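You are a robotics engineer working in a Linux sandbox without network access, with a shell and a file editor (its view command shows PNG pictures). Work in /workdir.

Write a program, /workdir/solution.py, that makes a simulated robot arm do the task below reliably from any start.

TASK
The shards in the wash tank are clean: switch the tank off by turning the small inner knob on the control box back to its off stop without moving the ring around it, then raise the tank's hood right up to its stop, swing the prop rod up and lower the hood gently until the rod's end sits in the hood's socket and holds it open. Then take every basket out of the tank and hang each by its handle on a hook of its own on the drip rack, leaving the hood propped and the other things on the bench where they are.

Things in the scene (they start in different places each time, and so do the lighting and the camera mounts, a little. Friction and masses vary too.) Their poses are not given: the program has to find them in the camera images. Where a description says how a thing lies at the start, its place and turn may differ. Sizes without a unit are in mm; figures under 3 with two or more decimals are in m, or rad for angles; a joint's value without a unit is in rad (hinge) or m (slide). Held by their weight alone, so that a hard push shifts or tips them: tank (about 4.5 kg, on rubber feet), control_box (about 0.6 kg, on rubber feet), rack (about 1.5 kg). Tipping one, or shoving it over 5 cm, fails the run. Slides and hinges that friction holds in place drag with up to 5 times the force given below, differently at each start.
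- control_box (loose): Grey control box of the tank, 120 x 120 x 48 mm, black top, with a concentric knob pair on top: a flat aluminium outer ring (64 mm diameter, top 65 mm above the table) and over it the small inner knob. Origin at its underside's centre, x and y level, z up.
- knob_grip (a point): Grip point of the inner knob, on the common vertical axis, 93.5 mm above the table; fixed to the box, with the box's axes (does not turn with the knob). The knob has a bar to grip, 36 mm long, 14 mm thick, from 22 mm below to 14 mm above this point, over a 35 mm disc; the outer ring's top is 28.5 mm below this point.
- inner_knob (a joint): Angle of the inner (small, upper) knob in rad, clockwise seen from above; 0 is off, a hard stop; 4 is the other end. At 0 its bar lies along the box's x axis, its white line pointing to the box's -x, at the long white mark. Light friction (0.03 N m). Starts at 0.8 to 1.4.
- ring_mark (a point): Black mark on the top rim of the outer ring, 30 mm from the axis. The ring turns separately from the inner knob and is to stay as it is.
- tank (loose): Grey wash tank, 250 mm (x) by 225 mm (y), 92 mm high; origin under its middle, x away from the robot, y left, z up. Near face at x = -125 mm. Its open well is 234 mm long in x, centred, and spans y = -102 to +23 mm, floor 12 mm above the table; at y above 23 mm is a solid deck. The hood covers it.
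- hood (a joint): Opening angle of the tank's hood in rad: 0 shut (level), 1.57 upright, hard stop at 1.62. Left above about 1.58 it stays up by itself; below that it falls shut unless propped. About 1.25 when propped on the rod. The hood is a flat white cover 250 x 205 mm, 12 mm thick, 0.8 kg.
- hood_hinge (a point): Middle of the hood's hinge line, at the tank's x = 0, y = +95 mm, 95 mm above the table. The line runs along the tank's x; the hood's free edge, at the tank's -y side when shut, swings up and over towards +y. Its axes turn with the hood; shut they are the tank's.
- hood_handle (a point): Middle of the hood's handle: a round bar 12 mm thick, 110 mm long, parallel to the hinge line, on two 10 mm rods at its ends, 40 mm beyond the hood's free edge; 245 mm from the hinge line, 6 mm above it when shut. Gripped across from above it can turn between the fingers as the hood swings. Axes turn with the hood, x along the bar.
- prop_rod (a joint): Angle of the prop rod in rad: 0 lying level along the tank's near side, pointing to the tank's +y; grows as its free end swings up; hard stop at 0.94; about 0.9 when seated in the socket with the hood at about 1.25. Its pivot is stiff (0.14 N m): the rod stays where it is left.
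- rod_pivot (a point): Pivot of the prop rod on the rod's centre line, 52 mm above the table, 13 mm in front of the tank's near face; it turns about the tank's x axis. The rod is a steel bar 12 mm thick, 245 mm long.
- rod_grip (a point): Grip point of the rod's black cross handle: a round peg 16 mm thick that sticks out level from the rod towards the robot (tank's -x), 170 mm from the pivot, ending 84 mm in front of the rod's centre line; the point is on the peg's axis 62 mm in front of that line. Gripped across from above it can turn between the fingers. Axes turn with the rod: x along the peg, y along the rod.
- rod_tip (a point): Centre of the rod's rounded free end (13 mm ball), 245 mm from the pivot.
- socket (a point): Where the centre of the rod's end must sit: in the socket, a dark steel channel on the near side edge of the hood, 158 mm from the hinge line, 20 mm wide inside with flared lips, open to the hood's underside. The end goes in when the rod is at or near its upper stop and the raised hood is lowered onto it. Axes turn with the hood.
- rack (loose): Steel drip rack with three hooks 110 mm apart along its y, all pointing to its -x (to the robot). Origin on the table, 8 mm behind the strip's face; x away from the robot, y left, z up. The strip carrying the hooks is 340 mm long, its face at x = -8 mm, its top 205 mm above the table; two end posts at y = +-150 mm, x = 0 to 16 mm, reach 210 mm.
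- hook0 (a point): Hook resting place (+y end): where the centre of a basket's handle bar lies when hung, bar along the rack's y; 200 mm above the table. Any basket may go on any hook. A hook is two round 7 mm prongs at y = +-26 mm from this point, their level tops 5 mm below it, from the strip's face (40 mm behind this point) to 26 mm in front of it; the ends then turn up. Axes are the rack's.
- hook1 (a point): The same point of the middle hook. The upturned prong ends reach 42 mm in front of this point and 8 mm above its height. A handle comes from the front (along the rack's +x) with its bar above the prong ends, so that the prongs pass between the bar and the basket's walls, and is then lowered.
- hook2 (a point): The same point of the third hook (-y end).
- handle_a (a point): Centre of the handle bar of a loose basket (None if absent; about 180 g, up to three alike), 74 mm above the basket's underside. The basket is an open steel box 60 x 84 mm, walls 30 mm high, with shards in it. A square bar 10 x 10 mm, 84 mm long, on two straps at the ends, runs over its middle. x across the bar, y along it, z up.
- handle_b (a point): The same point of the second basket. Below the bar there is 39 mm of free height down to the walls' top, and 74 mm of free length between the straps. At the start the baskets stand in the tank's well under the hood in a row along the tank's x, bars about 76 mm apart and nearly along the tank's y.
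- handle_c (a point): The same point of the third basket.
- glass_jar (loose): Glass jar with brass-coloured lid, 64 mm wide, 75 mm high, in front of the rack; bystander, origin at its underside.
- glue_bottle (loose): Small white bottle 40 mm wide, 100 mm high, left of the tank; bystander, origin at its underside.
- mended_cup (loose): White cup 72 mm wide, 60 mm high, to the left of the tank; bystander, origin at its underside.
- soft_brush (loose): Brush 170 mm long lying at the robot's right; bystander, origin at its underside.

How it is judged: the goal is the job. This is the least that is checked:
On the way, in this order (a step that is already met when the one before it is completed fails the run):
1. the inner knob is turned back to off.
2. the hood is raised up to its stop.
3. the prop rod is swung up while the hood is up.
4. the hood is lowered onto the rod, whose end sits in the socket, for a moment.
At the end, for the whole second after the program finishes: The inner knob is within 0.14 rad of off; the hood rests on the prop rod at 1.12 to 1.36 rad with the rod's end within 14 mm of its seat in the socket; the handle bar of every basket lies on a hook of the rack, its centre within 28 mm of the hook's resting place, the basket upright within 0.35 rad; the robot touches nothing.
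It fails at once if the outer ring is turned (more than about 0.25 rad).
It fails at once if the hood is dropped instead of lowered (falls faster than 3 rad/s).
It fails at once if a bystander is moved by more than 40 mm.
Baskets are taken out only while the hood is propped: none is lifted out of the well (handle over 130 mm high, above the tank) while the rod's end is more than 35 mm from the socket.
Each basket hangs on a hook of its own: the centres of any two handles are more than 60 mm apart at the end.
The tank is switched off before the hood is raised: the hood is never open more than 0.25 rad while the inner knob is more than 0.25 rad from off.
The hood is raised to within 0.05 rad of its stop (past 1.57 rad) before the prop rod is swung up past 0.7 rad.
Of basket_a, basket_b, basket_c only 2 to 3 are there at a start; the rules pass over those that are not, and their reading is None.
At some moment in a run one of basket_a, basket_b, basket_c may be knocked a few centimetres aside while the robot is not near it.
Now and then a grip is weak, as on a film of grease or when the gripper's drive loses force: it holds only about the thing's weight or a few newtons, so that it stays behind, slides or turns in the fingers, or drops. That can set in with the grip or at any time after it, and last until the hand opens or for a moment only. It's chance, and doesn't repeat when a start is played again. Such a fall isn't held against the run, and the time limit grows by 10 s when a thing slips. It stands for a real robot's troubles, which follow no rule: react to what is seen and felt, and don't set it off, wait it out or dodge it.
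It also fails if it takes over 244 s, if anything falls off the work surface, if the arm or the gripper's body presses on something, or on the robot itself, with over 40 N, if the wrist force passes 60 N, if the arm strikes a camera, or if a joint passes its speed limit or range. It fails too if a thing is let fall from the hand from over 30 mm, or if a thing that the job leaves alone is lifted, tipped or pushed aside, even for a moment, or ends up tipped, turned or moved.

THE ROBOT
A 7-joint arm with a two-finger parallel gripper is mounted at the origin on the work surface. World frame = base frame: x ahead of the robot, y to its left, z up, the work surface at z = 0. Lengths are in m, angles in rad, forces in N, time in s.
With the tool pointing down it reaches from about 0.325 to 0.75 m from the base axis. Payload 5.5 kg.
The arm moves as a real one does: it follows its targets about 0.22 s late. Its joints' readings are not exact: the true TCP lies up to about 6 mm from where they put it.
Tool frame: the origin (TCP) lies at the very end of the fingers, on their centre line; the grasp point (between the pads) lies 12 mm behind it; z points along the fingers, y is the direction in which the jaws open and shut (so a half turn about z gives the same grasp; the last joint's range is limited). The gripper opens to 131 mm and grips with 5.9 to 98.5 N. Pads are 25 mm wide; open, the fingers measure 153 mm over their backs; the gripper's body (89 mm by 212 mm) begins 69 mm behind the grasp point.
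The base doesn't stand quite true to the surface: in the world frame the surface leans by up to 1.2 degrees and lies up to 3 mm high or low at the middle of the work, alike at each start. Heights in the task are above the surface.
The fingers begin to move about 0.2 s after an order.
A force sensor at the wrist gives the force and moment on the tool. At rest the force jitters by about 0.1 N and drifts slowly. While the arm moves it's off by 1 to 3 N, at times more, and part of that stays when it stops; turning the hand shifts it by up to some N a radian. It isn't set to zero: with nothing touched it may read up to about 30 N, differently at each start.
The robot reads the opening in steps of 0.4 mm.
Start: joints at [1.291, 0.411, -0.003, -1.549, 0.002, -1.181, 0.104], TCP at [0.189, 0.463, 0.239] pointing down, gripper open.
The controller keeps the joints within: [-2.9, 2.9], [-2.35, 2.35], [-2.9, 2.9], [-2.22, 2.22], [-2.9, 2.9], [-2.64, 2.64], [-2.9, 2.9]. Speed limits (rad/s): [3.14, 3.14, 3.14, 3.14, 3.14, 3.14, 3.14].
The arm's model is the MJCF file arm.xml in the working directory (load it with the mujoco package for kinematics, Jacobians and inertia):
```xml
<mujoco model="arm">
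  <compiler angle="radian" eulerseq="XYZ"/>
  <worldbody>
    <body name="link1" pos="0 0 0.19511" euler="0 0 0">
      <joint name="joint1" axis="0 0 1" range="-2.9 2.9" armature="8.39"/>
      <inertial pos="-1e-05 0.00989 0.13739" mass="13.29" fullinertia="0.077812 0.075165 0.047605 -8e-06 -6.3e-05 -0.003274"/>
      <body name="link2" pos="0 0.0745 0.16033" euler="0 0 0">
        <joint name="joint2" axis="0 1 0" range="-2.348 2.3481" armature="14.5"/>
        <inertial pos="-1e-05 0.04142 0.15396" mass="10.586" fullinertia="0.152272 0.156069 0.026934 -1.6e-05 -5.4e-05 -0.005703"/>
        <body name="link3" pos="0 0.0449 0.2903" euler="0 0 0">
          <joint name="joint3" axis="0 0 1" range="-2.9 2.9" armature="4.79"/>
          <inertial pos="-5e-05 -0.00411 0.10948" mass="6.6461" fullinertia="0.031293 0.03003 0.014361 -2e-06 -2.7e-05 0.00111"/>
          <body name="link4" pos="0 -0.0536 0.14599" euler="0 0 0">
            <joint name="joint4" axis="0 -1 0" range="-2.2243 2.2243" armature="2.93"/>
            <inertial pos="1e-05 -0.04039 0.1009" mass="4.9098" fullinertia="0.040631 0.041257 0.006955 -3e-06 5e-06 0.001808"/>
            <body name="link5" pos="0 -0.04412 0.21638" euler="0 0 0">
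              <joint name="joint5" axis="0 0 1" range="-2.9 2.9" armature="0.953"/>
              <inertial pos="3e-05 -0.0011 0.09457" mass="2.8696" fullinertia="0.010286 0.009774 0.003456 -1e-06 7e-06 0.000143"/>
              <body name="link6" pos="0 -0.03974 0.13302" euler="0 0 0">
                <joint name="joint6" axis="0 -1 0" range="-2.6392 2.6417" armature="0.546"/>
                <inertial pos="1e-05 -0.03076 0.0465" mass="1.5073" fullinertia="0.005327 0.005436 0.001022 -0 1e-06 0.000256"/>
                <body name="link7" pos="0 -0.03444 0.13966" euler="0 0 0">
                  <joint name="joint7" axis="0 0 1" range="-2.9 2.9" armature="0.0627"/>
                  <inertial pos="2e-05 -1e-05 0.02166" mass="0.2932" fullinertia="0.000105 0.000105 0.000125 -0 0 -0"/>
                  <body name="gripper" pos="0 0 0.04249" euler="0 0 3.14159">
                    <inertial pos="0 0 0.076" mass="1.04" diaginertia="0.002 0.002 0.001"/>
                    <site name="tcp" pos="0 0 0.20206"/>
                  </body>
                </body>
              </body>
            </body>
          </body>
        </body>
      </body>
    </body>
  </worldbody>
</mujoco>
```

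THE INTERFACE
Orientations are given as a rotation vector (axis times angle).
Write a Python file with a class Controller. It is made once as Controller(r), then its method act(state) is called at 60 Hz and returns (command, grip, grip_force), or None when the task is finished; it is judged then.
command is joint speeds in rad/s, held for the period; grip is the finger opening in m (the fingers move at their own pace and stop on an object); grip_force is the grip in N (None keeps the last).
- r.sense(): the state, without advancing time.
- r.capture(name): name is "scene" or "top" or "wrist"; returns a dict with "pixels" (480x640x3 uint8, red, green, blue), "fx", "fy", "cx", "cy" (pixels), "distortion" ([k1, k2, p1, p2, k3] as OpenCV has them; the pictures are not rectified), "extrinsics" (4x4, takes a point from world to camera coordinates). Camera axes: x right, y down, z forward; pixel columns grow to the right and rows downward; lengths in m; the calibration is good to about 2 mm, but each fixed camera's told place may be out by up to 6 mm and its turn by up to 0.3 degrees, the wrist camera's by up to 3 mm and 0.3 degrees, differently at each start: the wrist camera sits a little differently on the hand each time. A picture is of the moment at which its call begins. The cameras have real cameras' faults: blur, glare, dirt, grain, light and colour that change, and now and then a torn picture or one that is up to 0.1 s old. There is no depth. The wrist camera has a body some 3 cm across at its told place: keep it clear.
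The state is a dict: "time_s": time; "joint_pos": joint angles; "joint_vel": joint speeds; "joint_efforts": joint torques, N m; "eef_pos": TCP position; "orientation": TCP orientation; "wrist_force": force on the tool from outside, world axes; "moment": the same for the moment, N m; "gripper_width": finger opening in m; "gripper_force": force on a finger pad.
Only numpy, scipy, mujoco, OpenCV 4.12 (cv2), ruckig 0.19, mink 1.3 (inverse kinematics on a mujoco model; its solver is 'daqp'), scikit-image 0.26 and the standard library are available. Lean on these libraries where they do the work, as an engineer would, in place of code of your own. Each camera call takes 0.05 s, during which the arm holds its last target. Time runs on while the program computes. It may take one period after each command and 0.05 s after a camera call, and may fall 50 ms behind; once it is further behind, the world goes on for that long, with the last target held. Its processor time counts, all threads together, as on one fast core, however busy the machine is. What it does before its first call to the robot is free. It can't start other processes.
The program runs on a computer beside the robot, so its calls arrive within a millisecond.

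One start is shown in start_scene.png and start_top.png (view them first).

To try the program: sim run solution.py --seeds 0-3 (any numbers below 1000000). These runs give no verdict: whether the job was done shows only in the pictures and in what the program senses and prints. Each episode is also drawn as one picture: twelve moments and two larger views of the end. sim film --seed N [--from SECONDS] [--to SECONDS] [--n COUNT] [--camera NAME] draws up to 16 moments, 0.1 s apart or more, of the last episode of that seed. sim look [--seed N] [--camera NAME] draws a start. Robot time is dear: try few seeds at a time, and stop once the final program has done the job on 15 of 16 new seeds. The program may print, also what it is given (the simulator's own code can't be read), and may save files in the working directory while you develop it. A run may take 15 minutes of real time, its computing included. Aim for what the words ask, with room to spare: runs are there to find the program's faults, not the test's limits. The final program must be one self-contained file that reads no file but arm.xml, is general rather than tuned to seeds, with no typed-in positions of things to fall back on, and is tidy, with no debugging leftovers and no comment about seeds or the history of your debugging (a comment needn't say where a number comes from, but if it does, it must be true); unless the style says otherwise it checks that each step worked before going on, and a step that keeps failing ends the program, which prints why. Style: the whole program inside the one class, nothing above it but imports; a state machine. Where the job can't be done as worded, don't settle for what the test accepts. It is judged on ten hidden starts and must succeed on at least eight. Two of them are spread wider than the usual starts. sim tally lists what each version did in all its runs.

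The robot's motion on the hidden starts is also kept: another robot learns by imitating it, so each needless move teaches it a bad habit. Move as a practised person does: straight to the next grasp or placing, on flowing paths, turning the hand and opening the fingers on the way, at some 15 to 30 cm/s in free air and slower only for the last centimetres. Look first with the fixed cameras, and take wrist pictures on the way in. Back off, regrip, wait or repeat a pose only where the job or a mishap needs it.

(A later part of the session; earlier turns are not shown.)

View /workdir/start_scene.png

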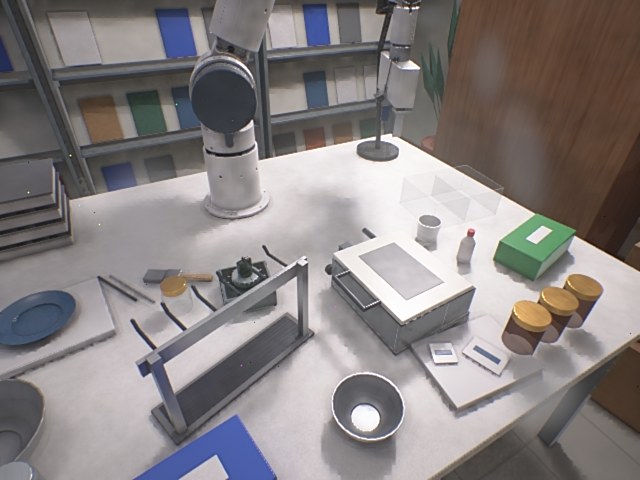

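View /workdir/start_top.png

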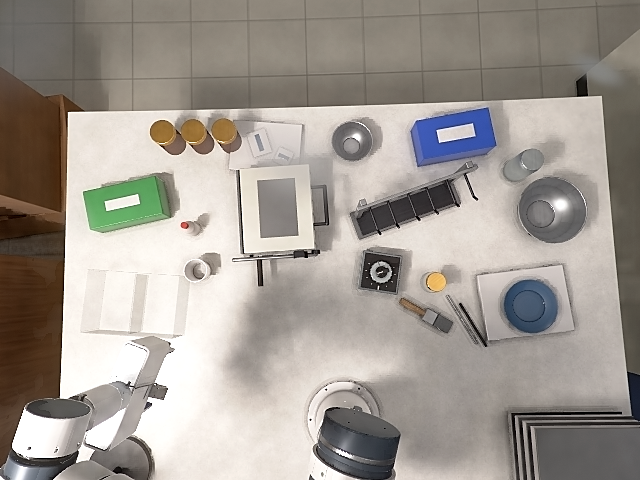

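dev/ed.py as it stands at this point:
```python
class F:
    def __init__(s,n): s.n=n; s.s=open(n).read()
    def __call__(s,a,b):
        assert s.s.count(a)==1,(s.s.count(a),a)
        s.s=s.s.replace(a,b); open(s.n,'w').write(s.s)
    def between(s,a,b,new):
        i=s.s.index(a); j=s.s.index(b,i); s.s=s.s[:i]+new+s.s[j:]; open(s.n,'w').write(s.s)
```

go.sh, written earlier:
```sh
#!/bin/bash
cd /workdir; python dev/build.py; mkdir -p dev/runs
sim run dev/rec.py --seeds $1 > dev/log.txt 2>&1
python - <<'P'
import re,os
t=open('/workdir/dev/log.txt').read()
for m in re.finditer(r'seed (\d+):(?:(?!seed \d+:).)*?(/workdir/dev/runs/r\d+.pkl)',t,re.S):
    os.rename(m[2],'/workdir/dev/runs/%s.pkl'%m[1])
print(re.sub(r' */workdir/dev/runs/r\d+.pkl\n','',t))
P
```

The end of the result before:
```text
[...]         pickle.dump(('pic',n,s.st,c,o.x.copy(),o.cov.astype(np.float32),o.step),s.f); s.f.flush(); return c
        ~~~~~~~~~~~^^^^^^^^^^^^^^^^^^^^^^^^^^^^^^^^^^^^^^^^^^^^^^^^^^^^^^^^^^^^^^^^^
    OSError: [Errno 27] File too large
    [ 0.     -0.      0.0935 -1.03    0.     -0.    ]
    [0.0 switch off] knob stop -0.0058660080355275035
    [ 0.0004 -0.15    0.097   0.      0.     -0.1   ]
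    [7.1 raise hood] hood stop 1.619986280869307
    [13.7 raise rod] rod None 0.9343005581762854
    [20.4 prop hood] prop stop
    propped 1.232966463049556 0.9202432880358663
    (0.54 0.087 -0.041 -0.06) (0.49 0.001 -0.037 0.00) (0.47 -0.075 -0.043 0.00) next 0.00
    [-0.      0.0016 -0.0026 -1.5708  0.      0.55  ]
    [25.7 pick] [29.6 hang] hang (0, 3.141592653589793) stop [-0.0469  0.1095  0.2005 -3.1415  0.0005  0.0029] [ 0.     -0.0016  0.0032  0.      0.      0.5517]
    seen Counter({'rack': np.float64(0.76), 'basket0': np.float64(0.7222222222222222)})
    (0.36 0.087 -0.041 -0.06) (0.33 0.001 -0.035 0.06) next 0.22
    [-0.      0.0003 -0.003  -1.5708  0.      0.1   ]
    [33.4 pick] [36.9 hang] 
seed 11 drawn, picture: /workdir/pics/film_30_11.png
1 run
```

```bash
cd /workdir; ls -la dev/runs; wc -l dev/p?_*.py; df -h /workdir | tail -1; python - <<'E'
import sys; sys.path.insert(0,'dev')
from ed import F
r=F('dev/rec.py')
r("pickle.dump(('pic',n,s.st,c,o.x.copy(),o.cov.astype(np.float32),o.step),s.f); s.f.flush(); return c","""s.k+=1; pickle.dump(('pic',n,s.st,c,o.x.copy(),o.cov.astype(np.float32),o.step),open(s.f.name[:-8]+'/p%04d.pkl'%s.k,'wb')); s.f.flush(); return c""")
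r("s.r=r; s.f=f","s.r=r; s.f=f; s.k=0")
r("name='/workdir/dev/runs/r%d.pkl'%(time.time()*1e6); print(name)","name='/workdir/dev/runs/r%d'%(time.time()*1e6); print(name); os.mkdir(name); name+='/log.pkl'")
r("import solution,","import os, solution,")
g=F('dev/go.sh')
g(r"r\d+.pkl)',t",r"r\d+)',t");g(r"r\d+.pkl\n'",r"r\d+\n'")
g("    os.rename(m[2],'/workdir/dev/runs/%s.pkl'%m[1])","    os.system('rm -rf /workdir/dev/runs/%s'%m[1]); os.rename(m[2],'/workdir/dev/runs/%s'%m[1])")
o=F('dev/off.py')
o("runs/{s}.pkl","runs/{s}/log.pkl")
o(",[r for r in R if r[0]=='pic']",",[pickle.load(open(p,'rb')) for p in sorted(glob.glob(f'/workdir/dev/runs/{s}/p*.pkl'))] if pics else None")
o("def readrun(s):","import glob\ndef readrun(s,pics=True):")
E
rm dev/runs/11.pkl; sim film --seed 11 --from 26 --to 36 --n 16
```

View /workdir/dev/plot.png

```text
total 65544
drwxr-xr-x 2 agent agent     4096 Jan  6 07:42 .
drwxr-xr-x 4 agent agent     4096 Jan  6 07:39 ..
-rw-r--r-- 1 agent agent 67108864 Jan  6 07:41 11.pkl
   80 dev/p0_head.py
  435 dev/p1_world.py
  392 dev/p2_move.py
  254 dev/p3_task.py
 1161 total
/dev/vda        252G  2.7G   79G   4% /
picture: /workdir/pics/part_0_11.png
```

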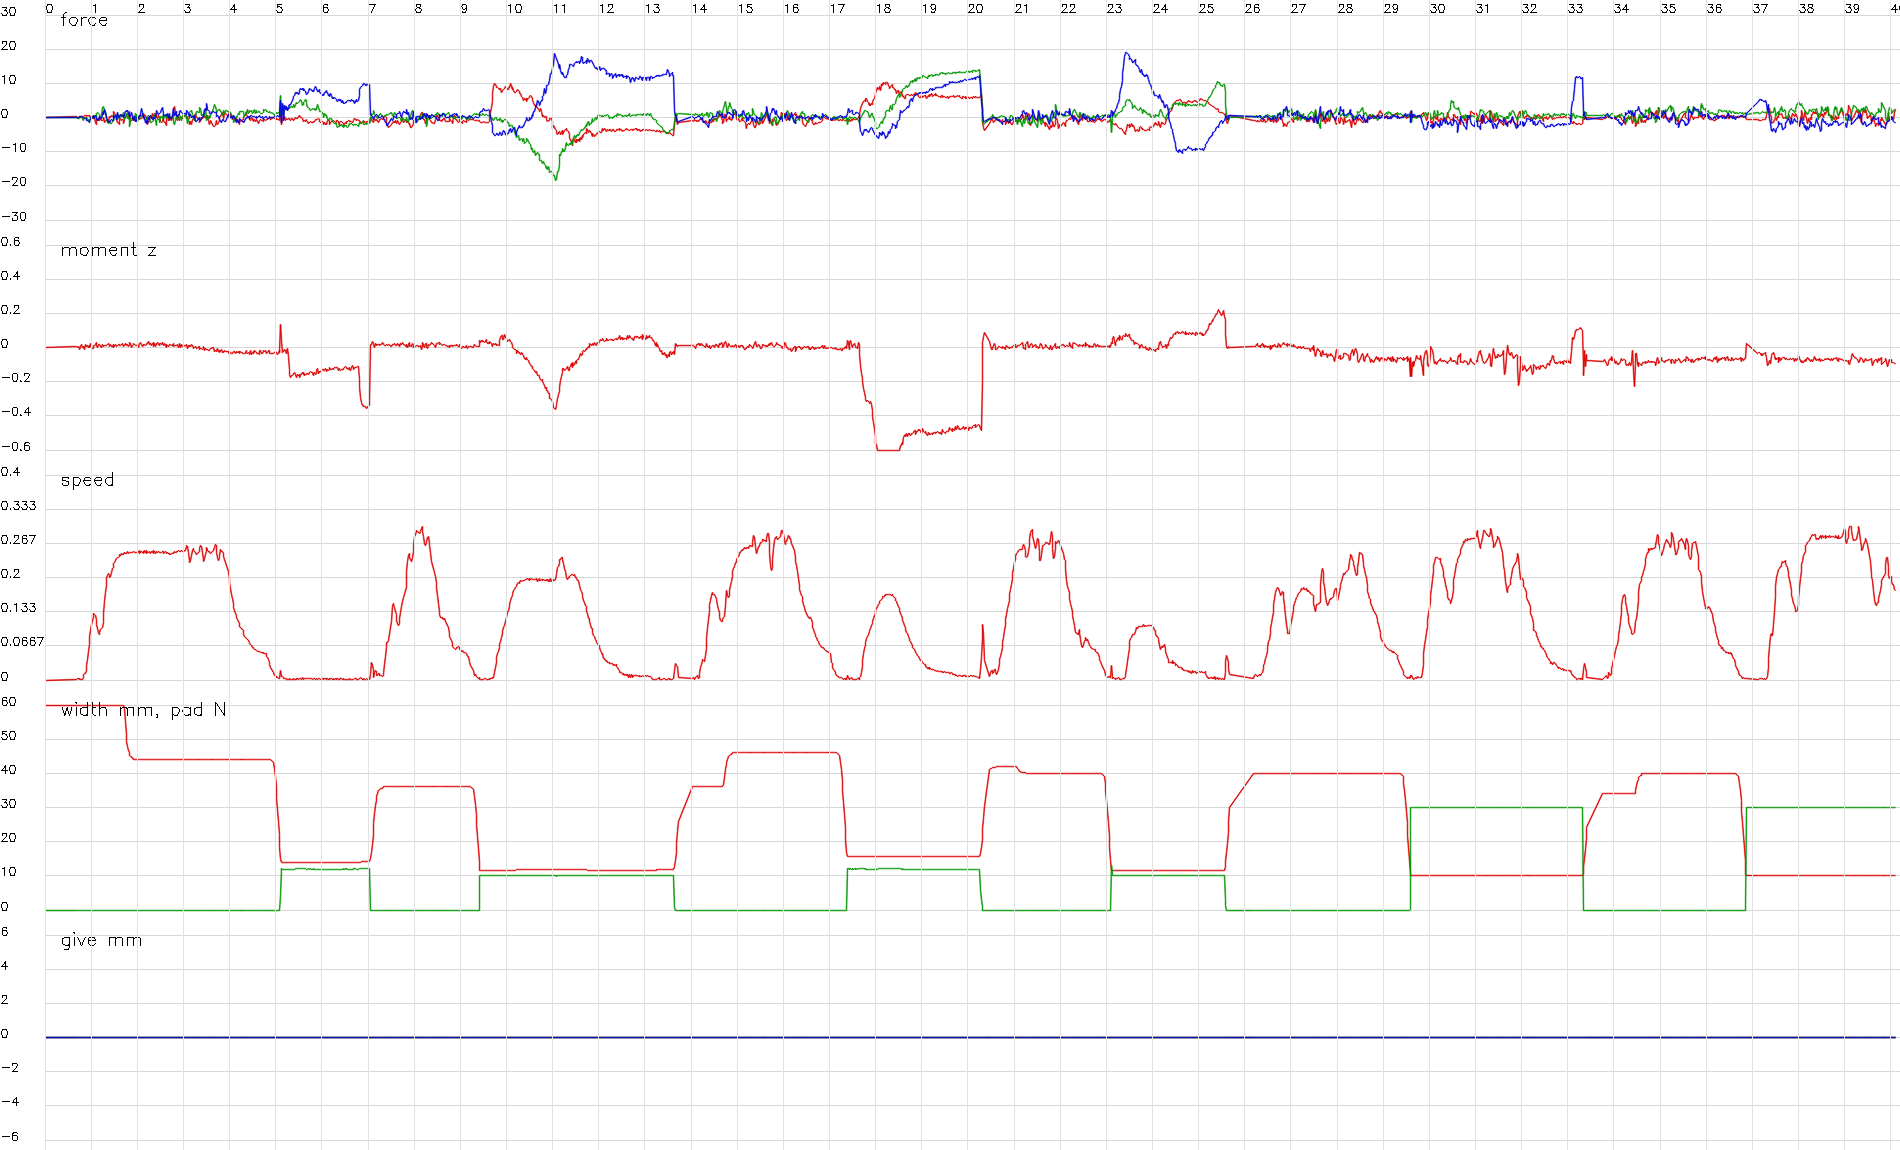

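```bash
cd /workdir/dev; python - <<'E'
from ed import F
m=F('p2_move.py')
m('def follow(self, path, event=None, watch=(), **pace):','def follow(self, path, event=None, watch=(), adjust=None, **pace):')
m('''which leads the arm, is taken back to it.
''','''which leads the arm, is taken back to it.
        adjust(pose) may alter each pose.
''')
m('''            pose = np.array([[np.interp(clock + 0.025 * looking, times, column) for column in path.T]])
            yield self.drive(self.target + self.ik_step(self.target + self.steady[:7], self.tcp_at(pose)[0]))
''','''            pose = np.array([np.interp(clock + 0.025 * looking, times, column) for column in path.T])
            tcp = self.tcp_at(np.array([adjust(pose) if adjust else pose]))[0]
            yield self.drive(self.target + self.ik_step(self.target + self.steady[:7], tcp))
''')
m.s=m.s[:m.s.index('    def swing(')]+'''    def swing(self, stroke, part, firm, speed, zone):
        """Carry the gripped bar of a hinged part along its arc until it meets a stop.

        The bar rolls along the pads as it turns, so the hand gives way along its fingers.
        """
        ahead = stroke[-1, :3] - stroke[-2, :3]
        ahead /= np.linalg.norm(ahead)
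        give = 0

        def adjust(pose):
            nonlocal give
            spoke = (pose[:3] - self.model.body(part).pos) * (0, 1, 1)
            spoke /= np.linalg.norm(spoke)
            load, back = self.felt() @ spoke, self.backwards(pose)
            give += 0.001 * self.PERIOD * (load - np.clip(load, -2, 2)) * (spoke @ back[:3])
            give = np.clip(give, -0.006, 0.01)
            return pose + give * back

        return (yield from self.push_to_stop(stroke, lambda: -self.felt() @ ahead, firm, adjust=adjust,
                                             speed=speed, creep=0.018, zone=zone, accel=0.35))
'''
m('''if slide else []
''','''if slide else []
            if self.clearance(here[None], self.state["gripper_width"]).min() >= self.ROOM:
                exits.append([0.1 * change * (1, 1, 0, 1, 1, 1)])
''')
t=F('p3_task.py')
t('.apply((0, 0, -0.004)), turns]','.apply((0, 0, -0.008)), turns]')
t('poses - 0.004 * self.backwards','poses - 0.009 * self.backwards')
t('self.swing(stroke, 3, 0.2, 0.011)','self.swing(stroke, "hood", 3, 0.2, 0.012)')
t('self.HOOD_STOP + 0.03,','self.HOOD_STOP + 0.045,')
t('self.ROD_STOP + 0.045','self.ROD_STOP + 0.08')
t('self.swing(stroke, 4, 0.17, 0.011)','self.swing(stroke, "rod", 4, 0.17, 0.014)')
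t('self.swing(stroke, 4, 0.1, 0.017)','self.swing(stroke, "hood", 4, 0.1, 0.017)')
t('creep=0.018, zone=0.009','creep=0.015, zone=0.008')
t('if left > 0.009:','if left > 0.008:');t('if left < 0.009 and','if left < 0.008 and')
E
cd ..; dev/go.sh 0-3
```

```text
seed 0: stopped at 33.36 s: the program stopped with an error, or used up its computing time (33.36 s, 1.06 s of it while the program computed)
  peaks (forces smoothed over 0.04 s; joint_speed as a share of its limit): {'wrist_N': 20.77, 'joint_speed': 0.38}
  printed:
    Traceback (most recent call last):
      File "/workdir/dev/rec.py", line 15, in act
        out=super().act(st)
      File "/workdir/solution.py", line 59, in act
        speeds = next(self.machine, None)
      File "/workdir/solution.py", line 71, in run
        self.step = yield from states[self.step]()
                    ^^^^^^^^^^^^^^^^^^^^^^^^^^^^^^
      File "/workdir/solution.py", line 1094, in pick
        names = self.find_in_well()
      File "/workdir/solution.py", line 586, in find_in_well
        scores, yaws, xs, ys = self.well_map(self.views)
                               ~~~~~~~~~~~~~^^^^^^^^^^^^
      File "/workdir/solution.py", line 577, in well_map
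        total, weight = total + share * scores, weight + share
                        ~~~~~~^~~~~~~~~~~~~~~~
    ValueError: operands could not be broadcast together with shapes (15,92,25) (15,92,24) 
    [ 0.     -0.      0.0935 -0.93    0.     -0.    ]
    [0.0 switch off] knob stop 0.014322346165617672
    [ 0.0008 -0.15    0.093   0.      0.     -0.1   ]
    [6.7 raise hood] hood stop 1.6195818079961297
    [12.6 raise rod] rod stop 0.9388573864064131
    [18.2 prop hood] prop None
    propped 1.2352631092728292 0.9090713451546855
    (0.43 0.001 -0.037 0.06) (0.42 0.071 -0.049 0.00) (0.34 -0.073 -0.041 -0.06) next 0.00
    [-0.      0.0017 -0.0025 -1.5708  0.      0.6   ]
    [25.0 pick] [28.8 hang] hang (0, 3.141592653589793) stop [-0.0488  0.1101  0.2018 -3.1415 -0.0008 -0.0017] [-0.      0.0037  0.0054  0.      0.      0.6775]
    seen Counter({'rack': np.float64(0.7711442786069652), 'basket0': np.float64(0.6666666666666666)})
seed 1: ran (43.88 s, 1.65 s of it while the program computed)
  peaks (forces smoothed over 0.04 s; joint_speed as a share of its limit): {'wrist_N': 21.13, 'joint_speed': 0.45}
  printed:
    [ 0.     -0.      0.0935 -1.11    0.     -0.    ]
    [0.0 switch off] knob stop 0.023603177761325034
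    [ 0.0035 -0.15    0.0938  0.      0.     -0.45  ]
    [7.3 raise hood] hood stop 1.6229969821939148
    [13.3 raise rod] rod stop 0.951595937621533
    [19.8 prop hood] prop stop
    propped 1.2311710004842507 0.9244549779633108
    (0.41 0.075 -0.037 0.12) (0.39 -0.005 -0.037 0.06) next 0.16
    [-0.      0.0003 -0.003  -1.5708  0.      0.1   ]
    [25.3 pick] [29.0 hang] hang (0, 3.141592653589793) stop [-0.0467  0.1088  0.2013  3.1403  0.002   0.0033] [-0.      0.0018  0.0037  0.      0.      0.1196]
    seen Counter({'basket0': np.float64(0.8333333333333334), 'rack': np.float64(0.7788461538461539)})
    (0.43 0.079 -0.043 0.06) next 0.13
    [-0.      0.0001 -0.003  -1.5708  0.      0.05  ]
    [33.1 pick] [36.2 hang] hang (1, 3.141592653589793) stop [-0.0473 -0.0013  0.2015  3.1408  0.0023  0.0024] [-0.      0.0004  0.0044  0.      0.      0.0613]
    seen Counter({'rack': np.float64(0.74), 'basket1': np.float64(0.7142857142857143)})
    next 0.12
    [41.0 check] Counter({'rack': np.float64(0.8450704225352113), 'basket0': np.float64(0.6875), 'basket1': np.float64(0.6285714285714286)})
    propped 1.2354229809190718 0.9249824222092632
    [41.9 done] The job is done.
seed 2: ran (52.26 s, 1.36 s of it while the program computed)
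  peaks (forces smoothed over 0.04 s; joint_speed as a share of its limit): {'wrist_N': 21.2, 'joint_speed': 0.37}
  printed:
    [ 0.     -0.      0.0935 -1.07    0.     -0.    ]
    [0.0 switch off] knob stop 0.0197057634363762
    [ 0.0008 -0.15    0.093   0.      0.     -0.1   ]
    [6.9 raise hood] hood stop 1.6188402452935797
    [12.8 raise rod] rod stop 0.9457572361880668
    [18.9 prop hood] prop stop
    propped 1.2339374225096114 0.9293377650184401
    (0.54 0.073 -0.037 0.06) (0.38 -0.077 -0.035 0.06) (0.30 0.005 -0.035 -0.06) next 0.00
    [-0.      0.0017 -0.0025 -1.5708  0.      0.6   ]
    [24.7 pick] [28.6 hang] hang (0, 3.141592653589793) stop [-0.0484  0.1079  0.2022  3.1411  0.0034 -0.0004] [-0.     -0.0029  0.0033  0.      0.      0.6069]
    seen Counter({'rack': np.float64(0.7357512953367875), 'basket0': np.float64(0.6842105263157895)})
    (0.40 0.073 -0.037 0.06) (0.28 0.005 -0.051 0.00) next 0.15
    [-0.      0.     -0.003  -1.5708  0.      0.    ]
    [32.4 pick] [35.9 hang] hang (1, 3.141592653589793) stop [-0.047  -0.0016  0.2     3.1402  0.0019  0.0024] [-0.     -0.0011  0.003   0.      0.      0.0045]
    seen Counter({'rack': np.float64(0.7843137254901961), 'basket1': np.float64(0.6190476190476191)})
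    (0.41 0.073 -0.037 0.06) next 0.11
    [-0.      0.0004 -0.003  -1.5708  0.      0.15  ]
    [40.4 pick] [44.4 hang] hang (2, 3.141592653589793) stop [-0.0469 -0.1119  0.2009  3.14    0.0026  0.0031] [-0.      0.0003  0.0032  0.      0.      0.145 ]
    seen Counter({'rack': np.float64(0.8125), 'basket2': np.float64(0.8)})
    next 0.13
    [49.2 check] Counter({'rack': np.float64(0.9072847682119205), 'basket0': np.float64(0.6792452830188679), 'basket2': np.float64(0.6571428571428571), 'basket1': np.float64(0.5227272727272727)})
    propped 1.2334788477530647 0.9262170431013278
    [50.3 done] The job is done.
seed 3: ran (56.56 s, 1.77 s of it while the program computed)
  peaks (forces smoothed over 0.04 s; joint_speed as a share of its limit): {'wrist_N': 22.44, 'joint_speed': 0.61}
  printed:
    [ 0.     -0.      0.0935 -1.29    0.     -0.2   ]
    [0.0 switch off] knob stop -0.0829098735608389
    6.8 s, switch off: the knob did not follow to its stop
    [ 0.     -0.      0.0935 -0.0829  0.     -0.    ]
    knob None 0.02524655770255757
    [ 0.0008 -0.15    0.093   0.      0.     -0.1   ]
    [9.8 raise hood] hood stop 1.6224647613455814
    [15.9 raise rod] rod stop 0.9490680497350548
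    [22.0 prop hood] prop stop
    propped 1.2310572168392577 0.9291201771720797
    (0.45 -0.077 -0.035 0.06) (0.33 -0.003 -0.035 -0.06) (0.32 0.069 -0.027 0.00) next 0.00
    [-0.      0.0017 -0.0025 -1.5708  0.      0.6   ]
    [27.8 pick] [31.8 hang] hang (0, 3.141592653589793) stop [-0.0473  0.1088  0.2002  3.141   0.002   0.0022] [-0.     -0.0009  0.003   0.      0.      0.6008]
    seen Counter({'rack': np.float64(0.7857142857142857), 'basket0': np.float64(0.75)})
    (0.39 -0.003 -0.063 0.06) (0.38 0.071 -0.017 0.06) next 0.12
    [-0.      0.     -0.003  -1.5708  0.      0.    ]
    [35.8 pick] [39.2 hang] hang (1, 3.141592653589793) stop [-0.0475 -0.0008  0.1996  3.1414  0.0012  0.0013] [-0.     -0.0018  0.0029  0.      0.     -0.007 ]
    seen Counter({'rack': np.float64(0.7384615384615385), 'basket1': np.float64(0.375)})
    (0.38 0.071 -0.015 0.06) next 0.11
    [-0.      0.0009 -0.0029 -1.5708  0.      0.3   ]
    [43.8 pick] [47.6 hang] hang (2, 0) stop [-0.0467 -0.1103  0.2005  0.0005 -0.0006 -0.0027] [-0.      0.0012  0.0043  0.      0.      0.322 ]
    seen Counter({'basket2': np.float64(0.8333333333333334), 'rack': np.float64(0.7405405405405405)})
    next 0.14
    [53.5 check] Counter({'rack': np.float64(0.8913043478260869), 'basket2': np.float64(0.5882352941176471), 'basket0': np.float64(0.47368421052631576), 'basket1': np.float64(0.36363636363636365)})
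    propped 1.2324794836822508 0.9268387921723974
    [54.6 done] The job is done.
seed 0 drawn, picture: /workdir/pics/film_34_0.png
seed 1 drawn, picture: /workdir/pics/film_34_1.png
seed 2 drawn, picture: /workdir/pics/film_34_2.png
seed 3 drawn, picture: /workdir/pics/film_34_3.png
4 run
```

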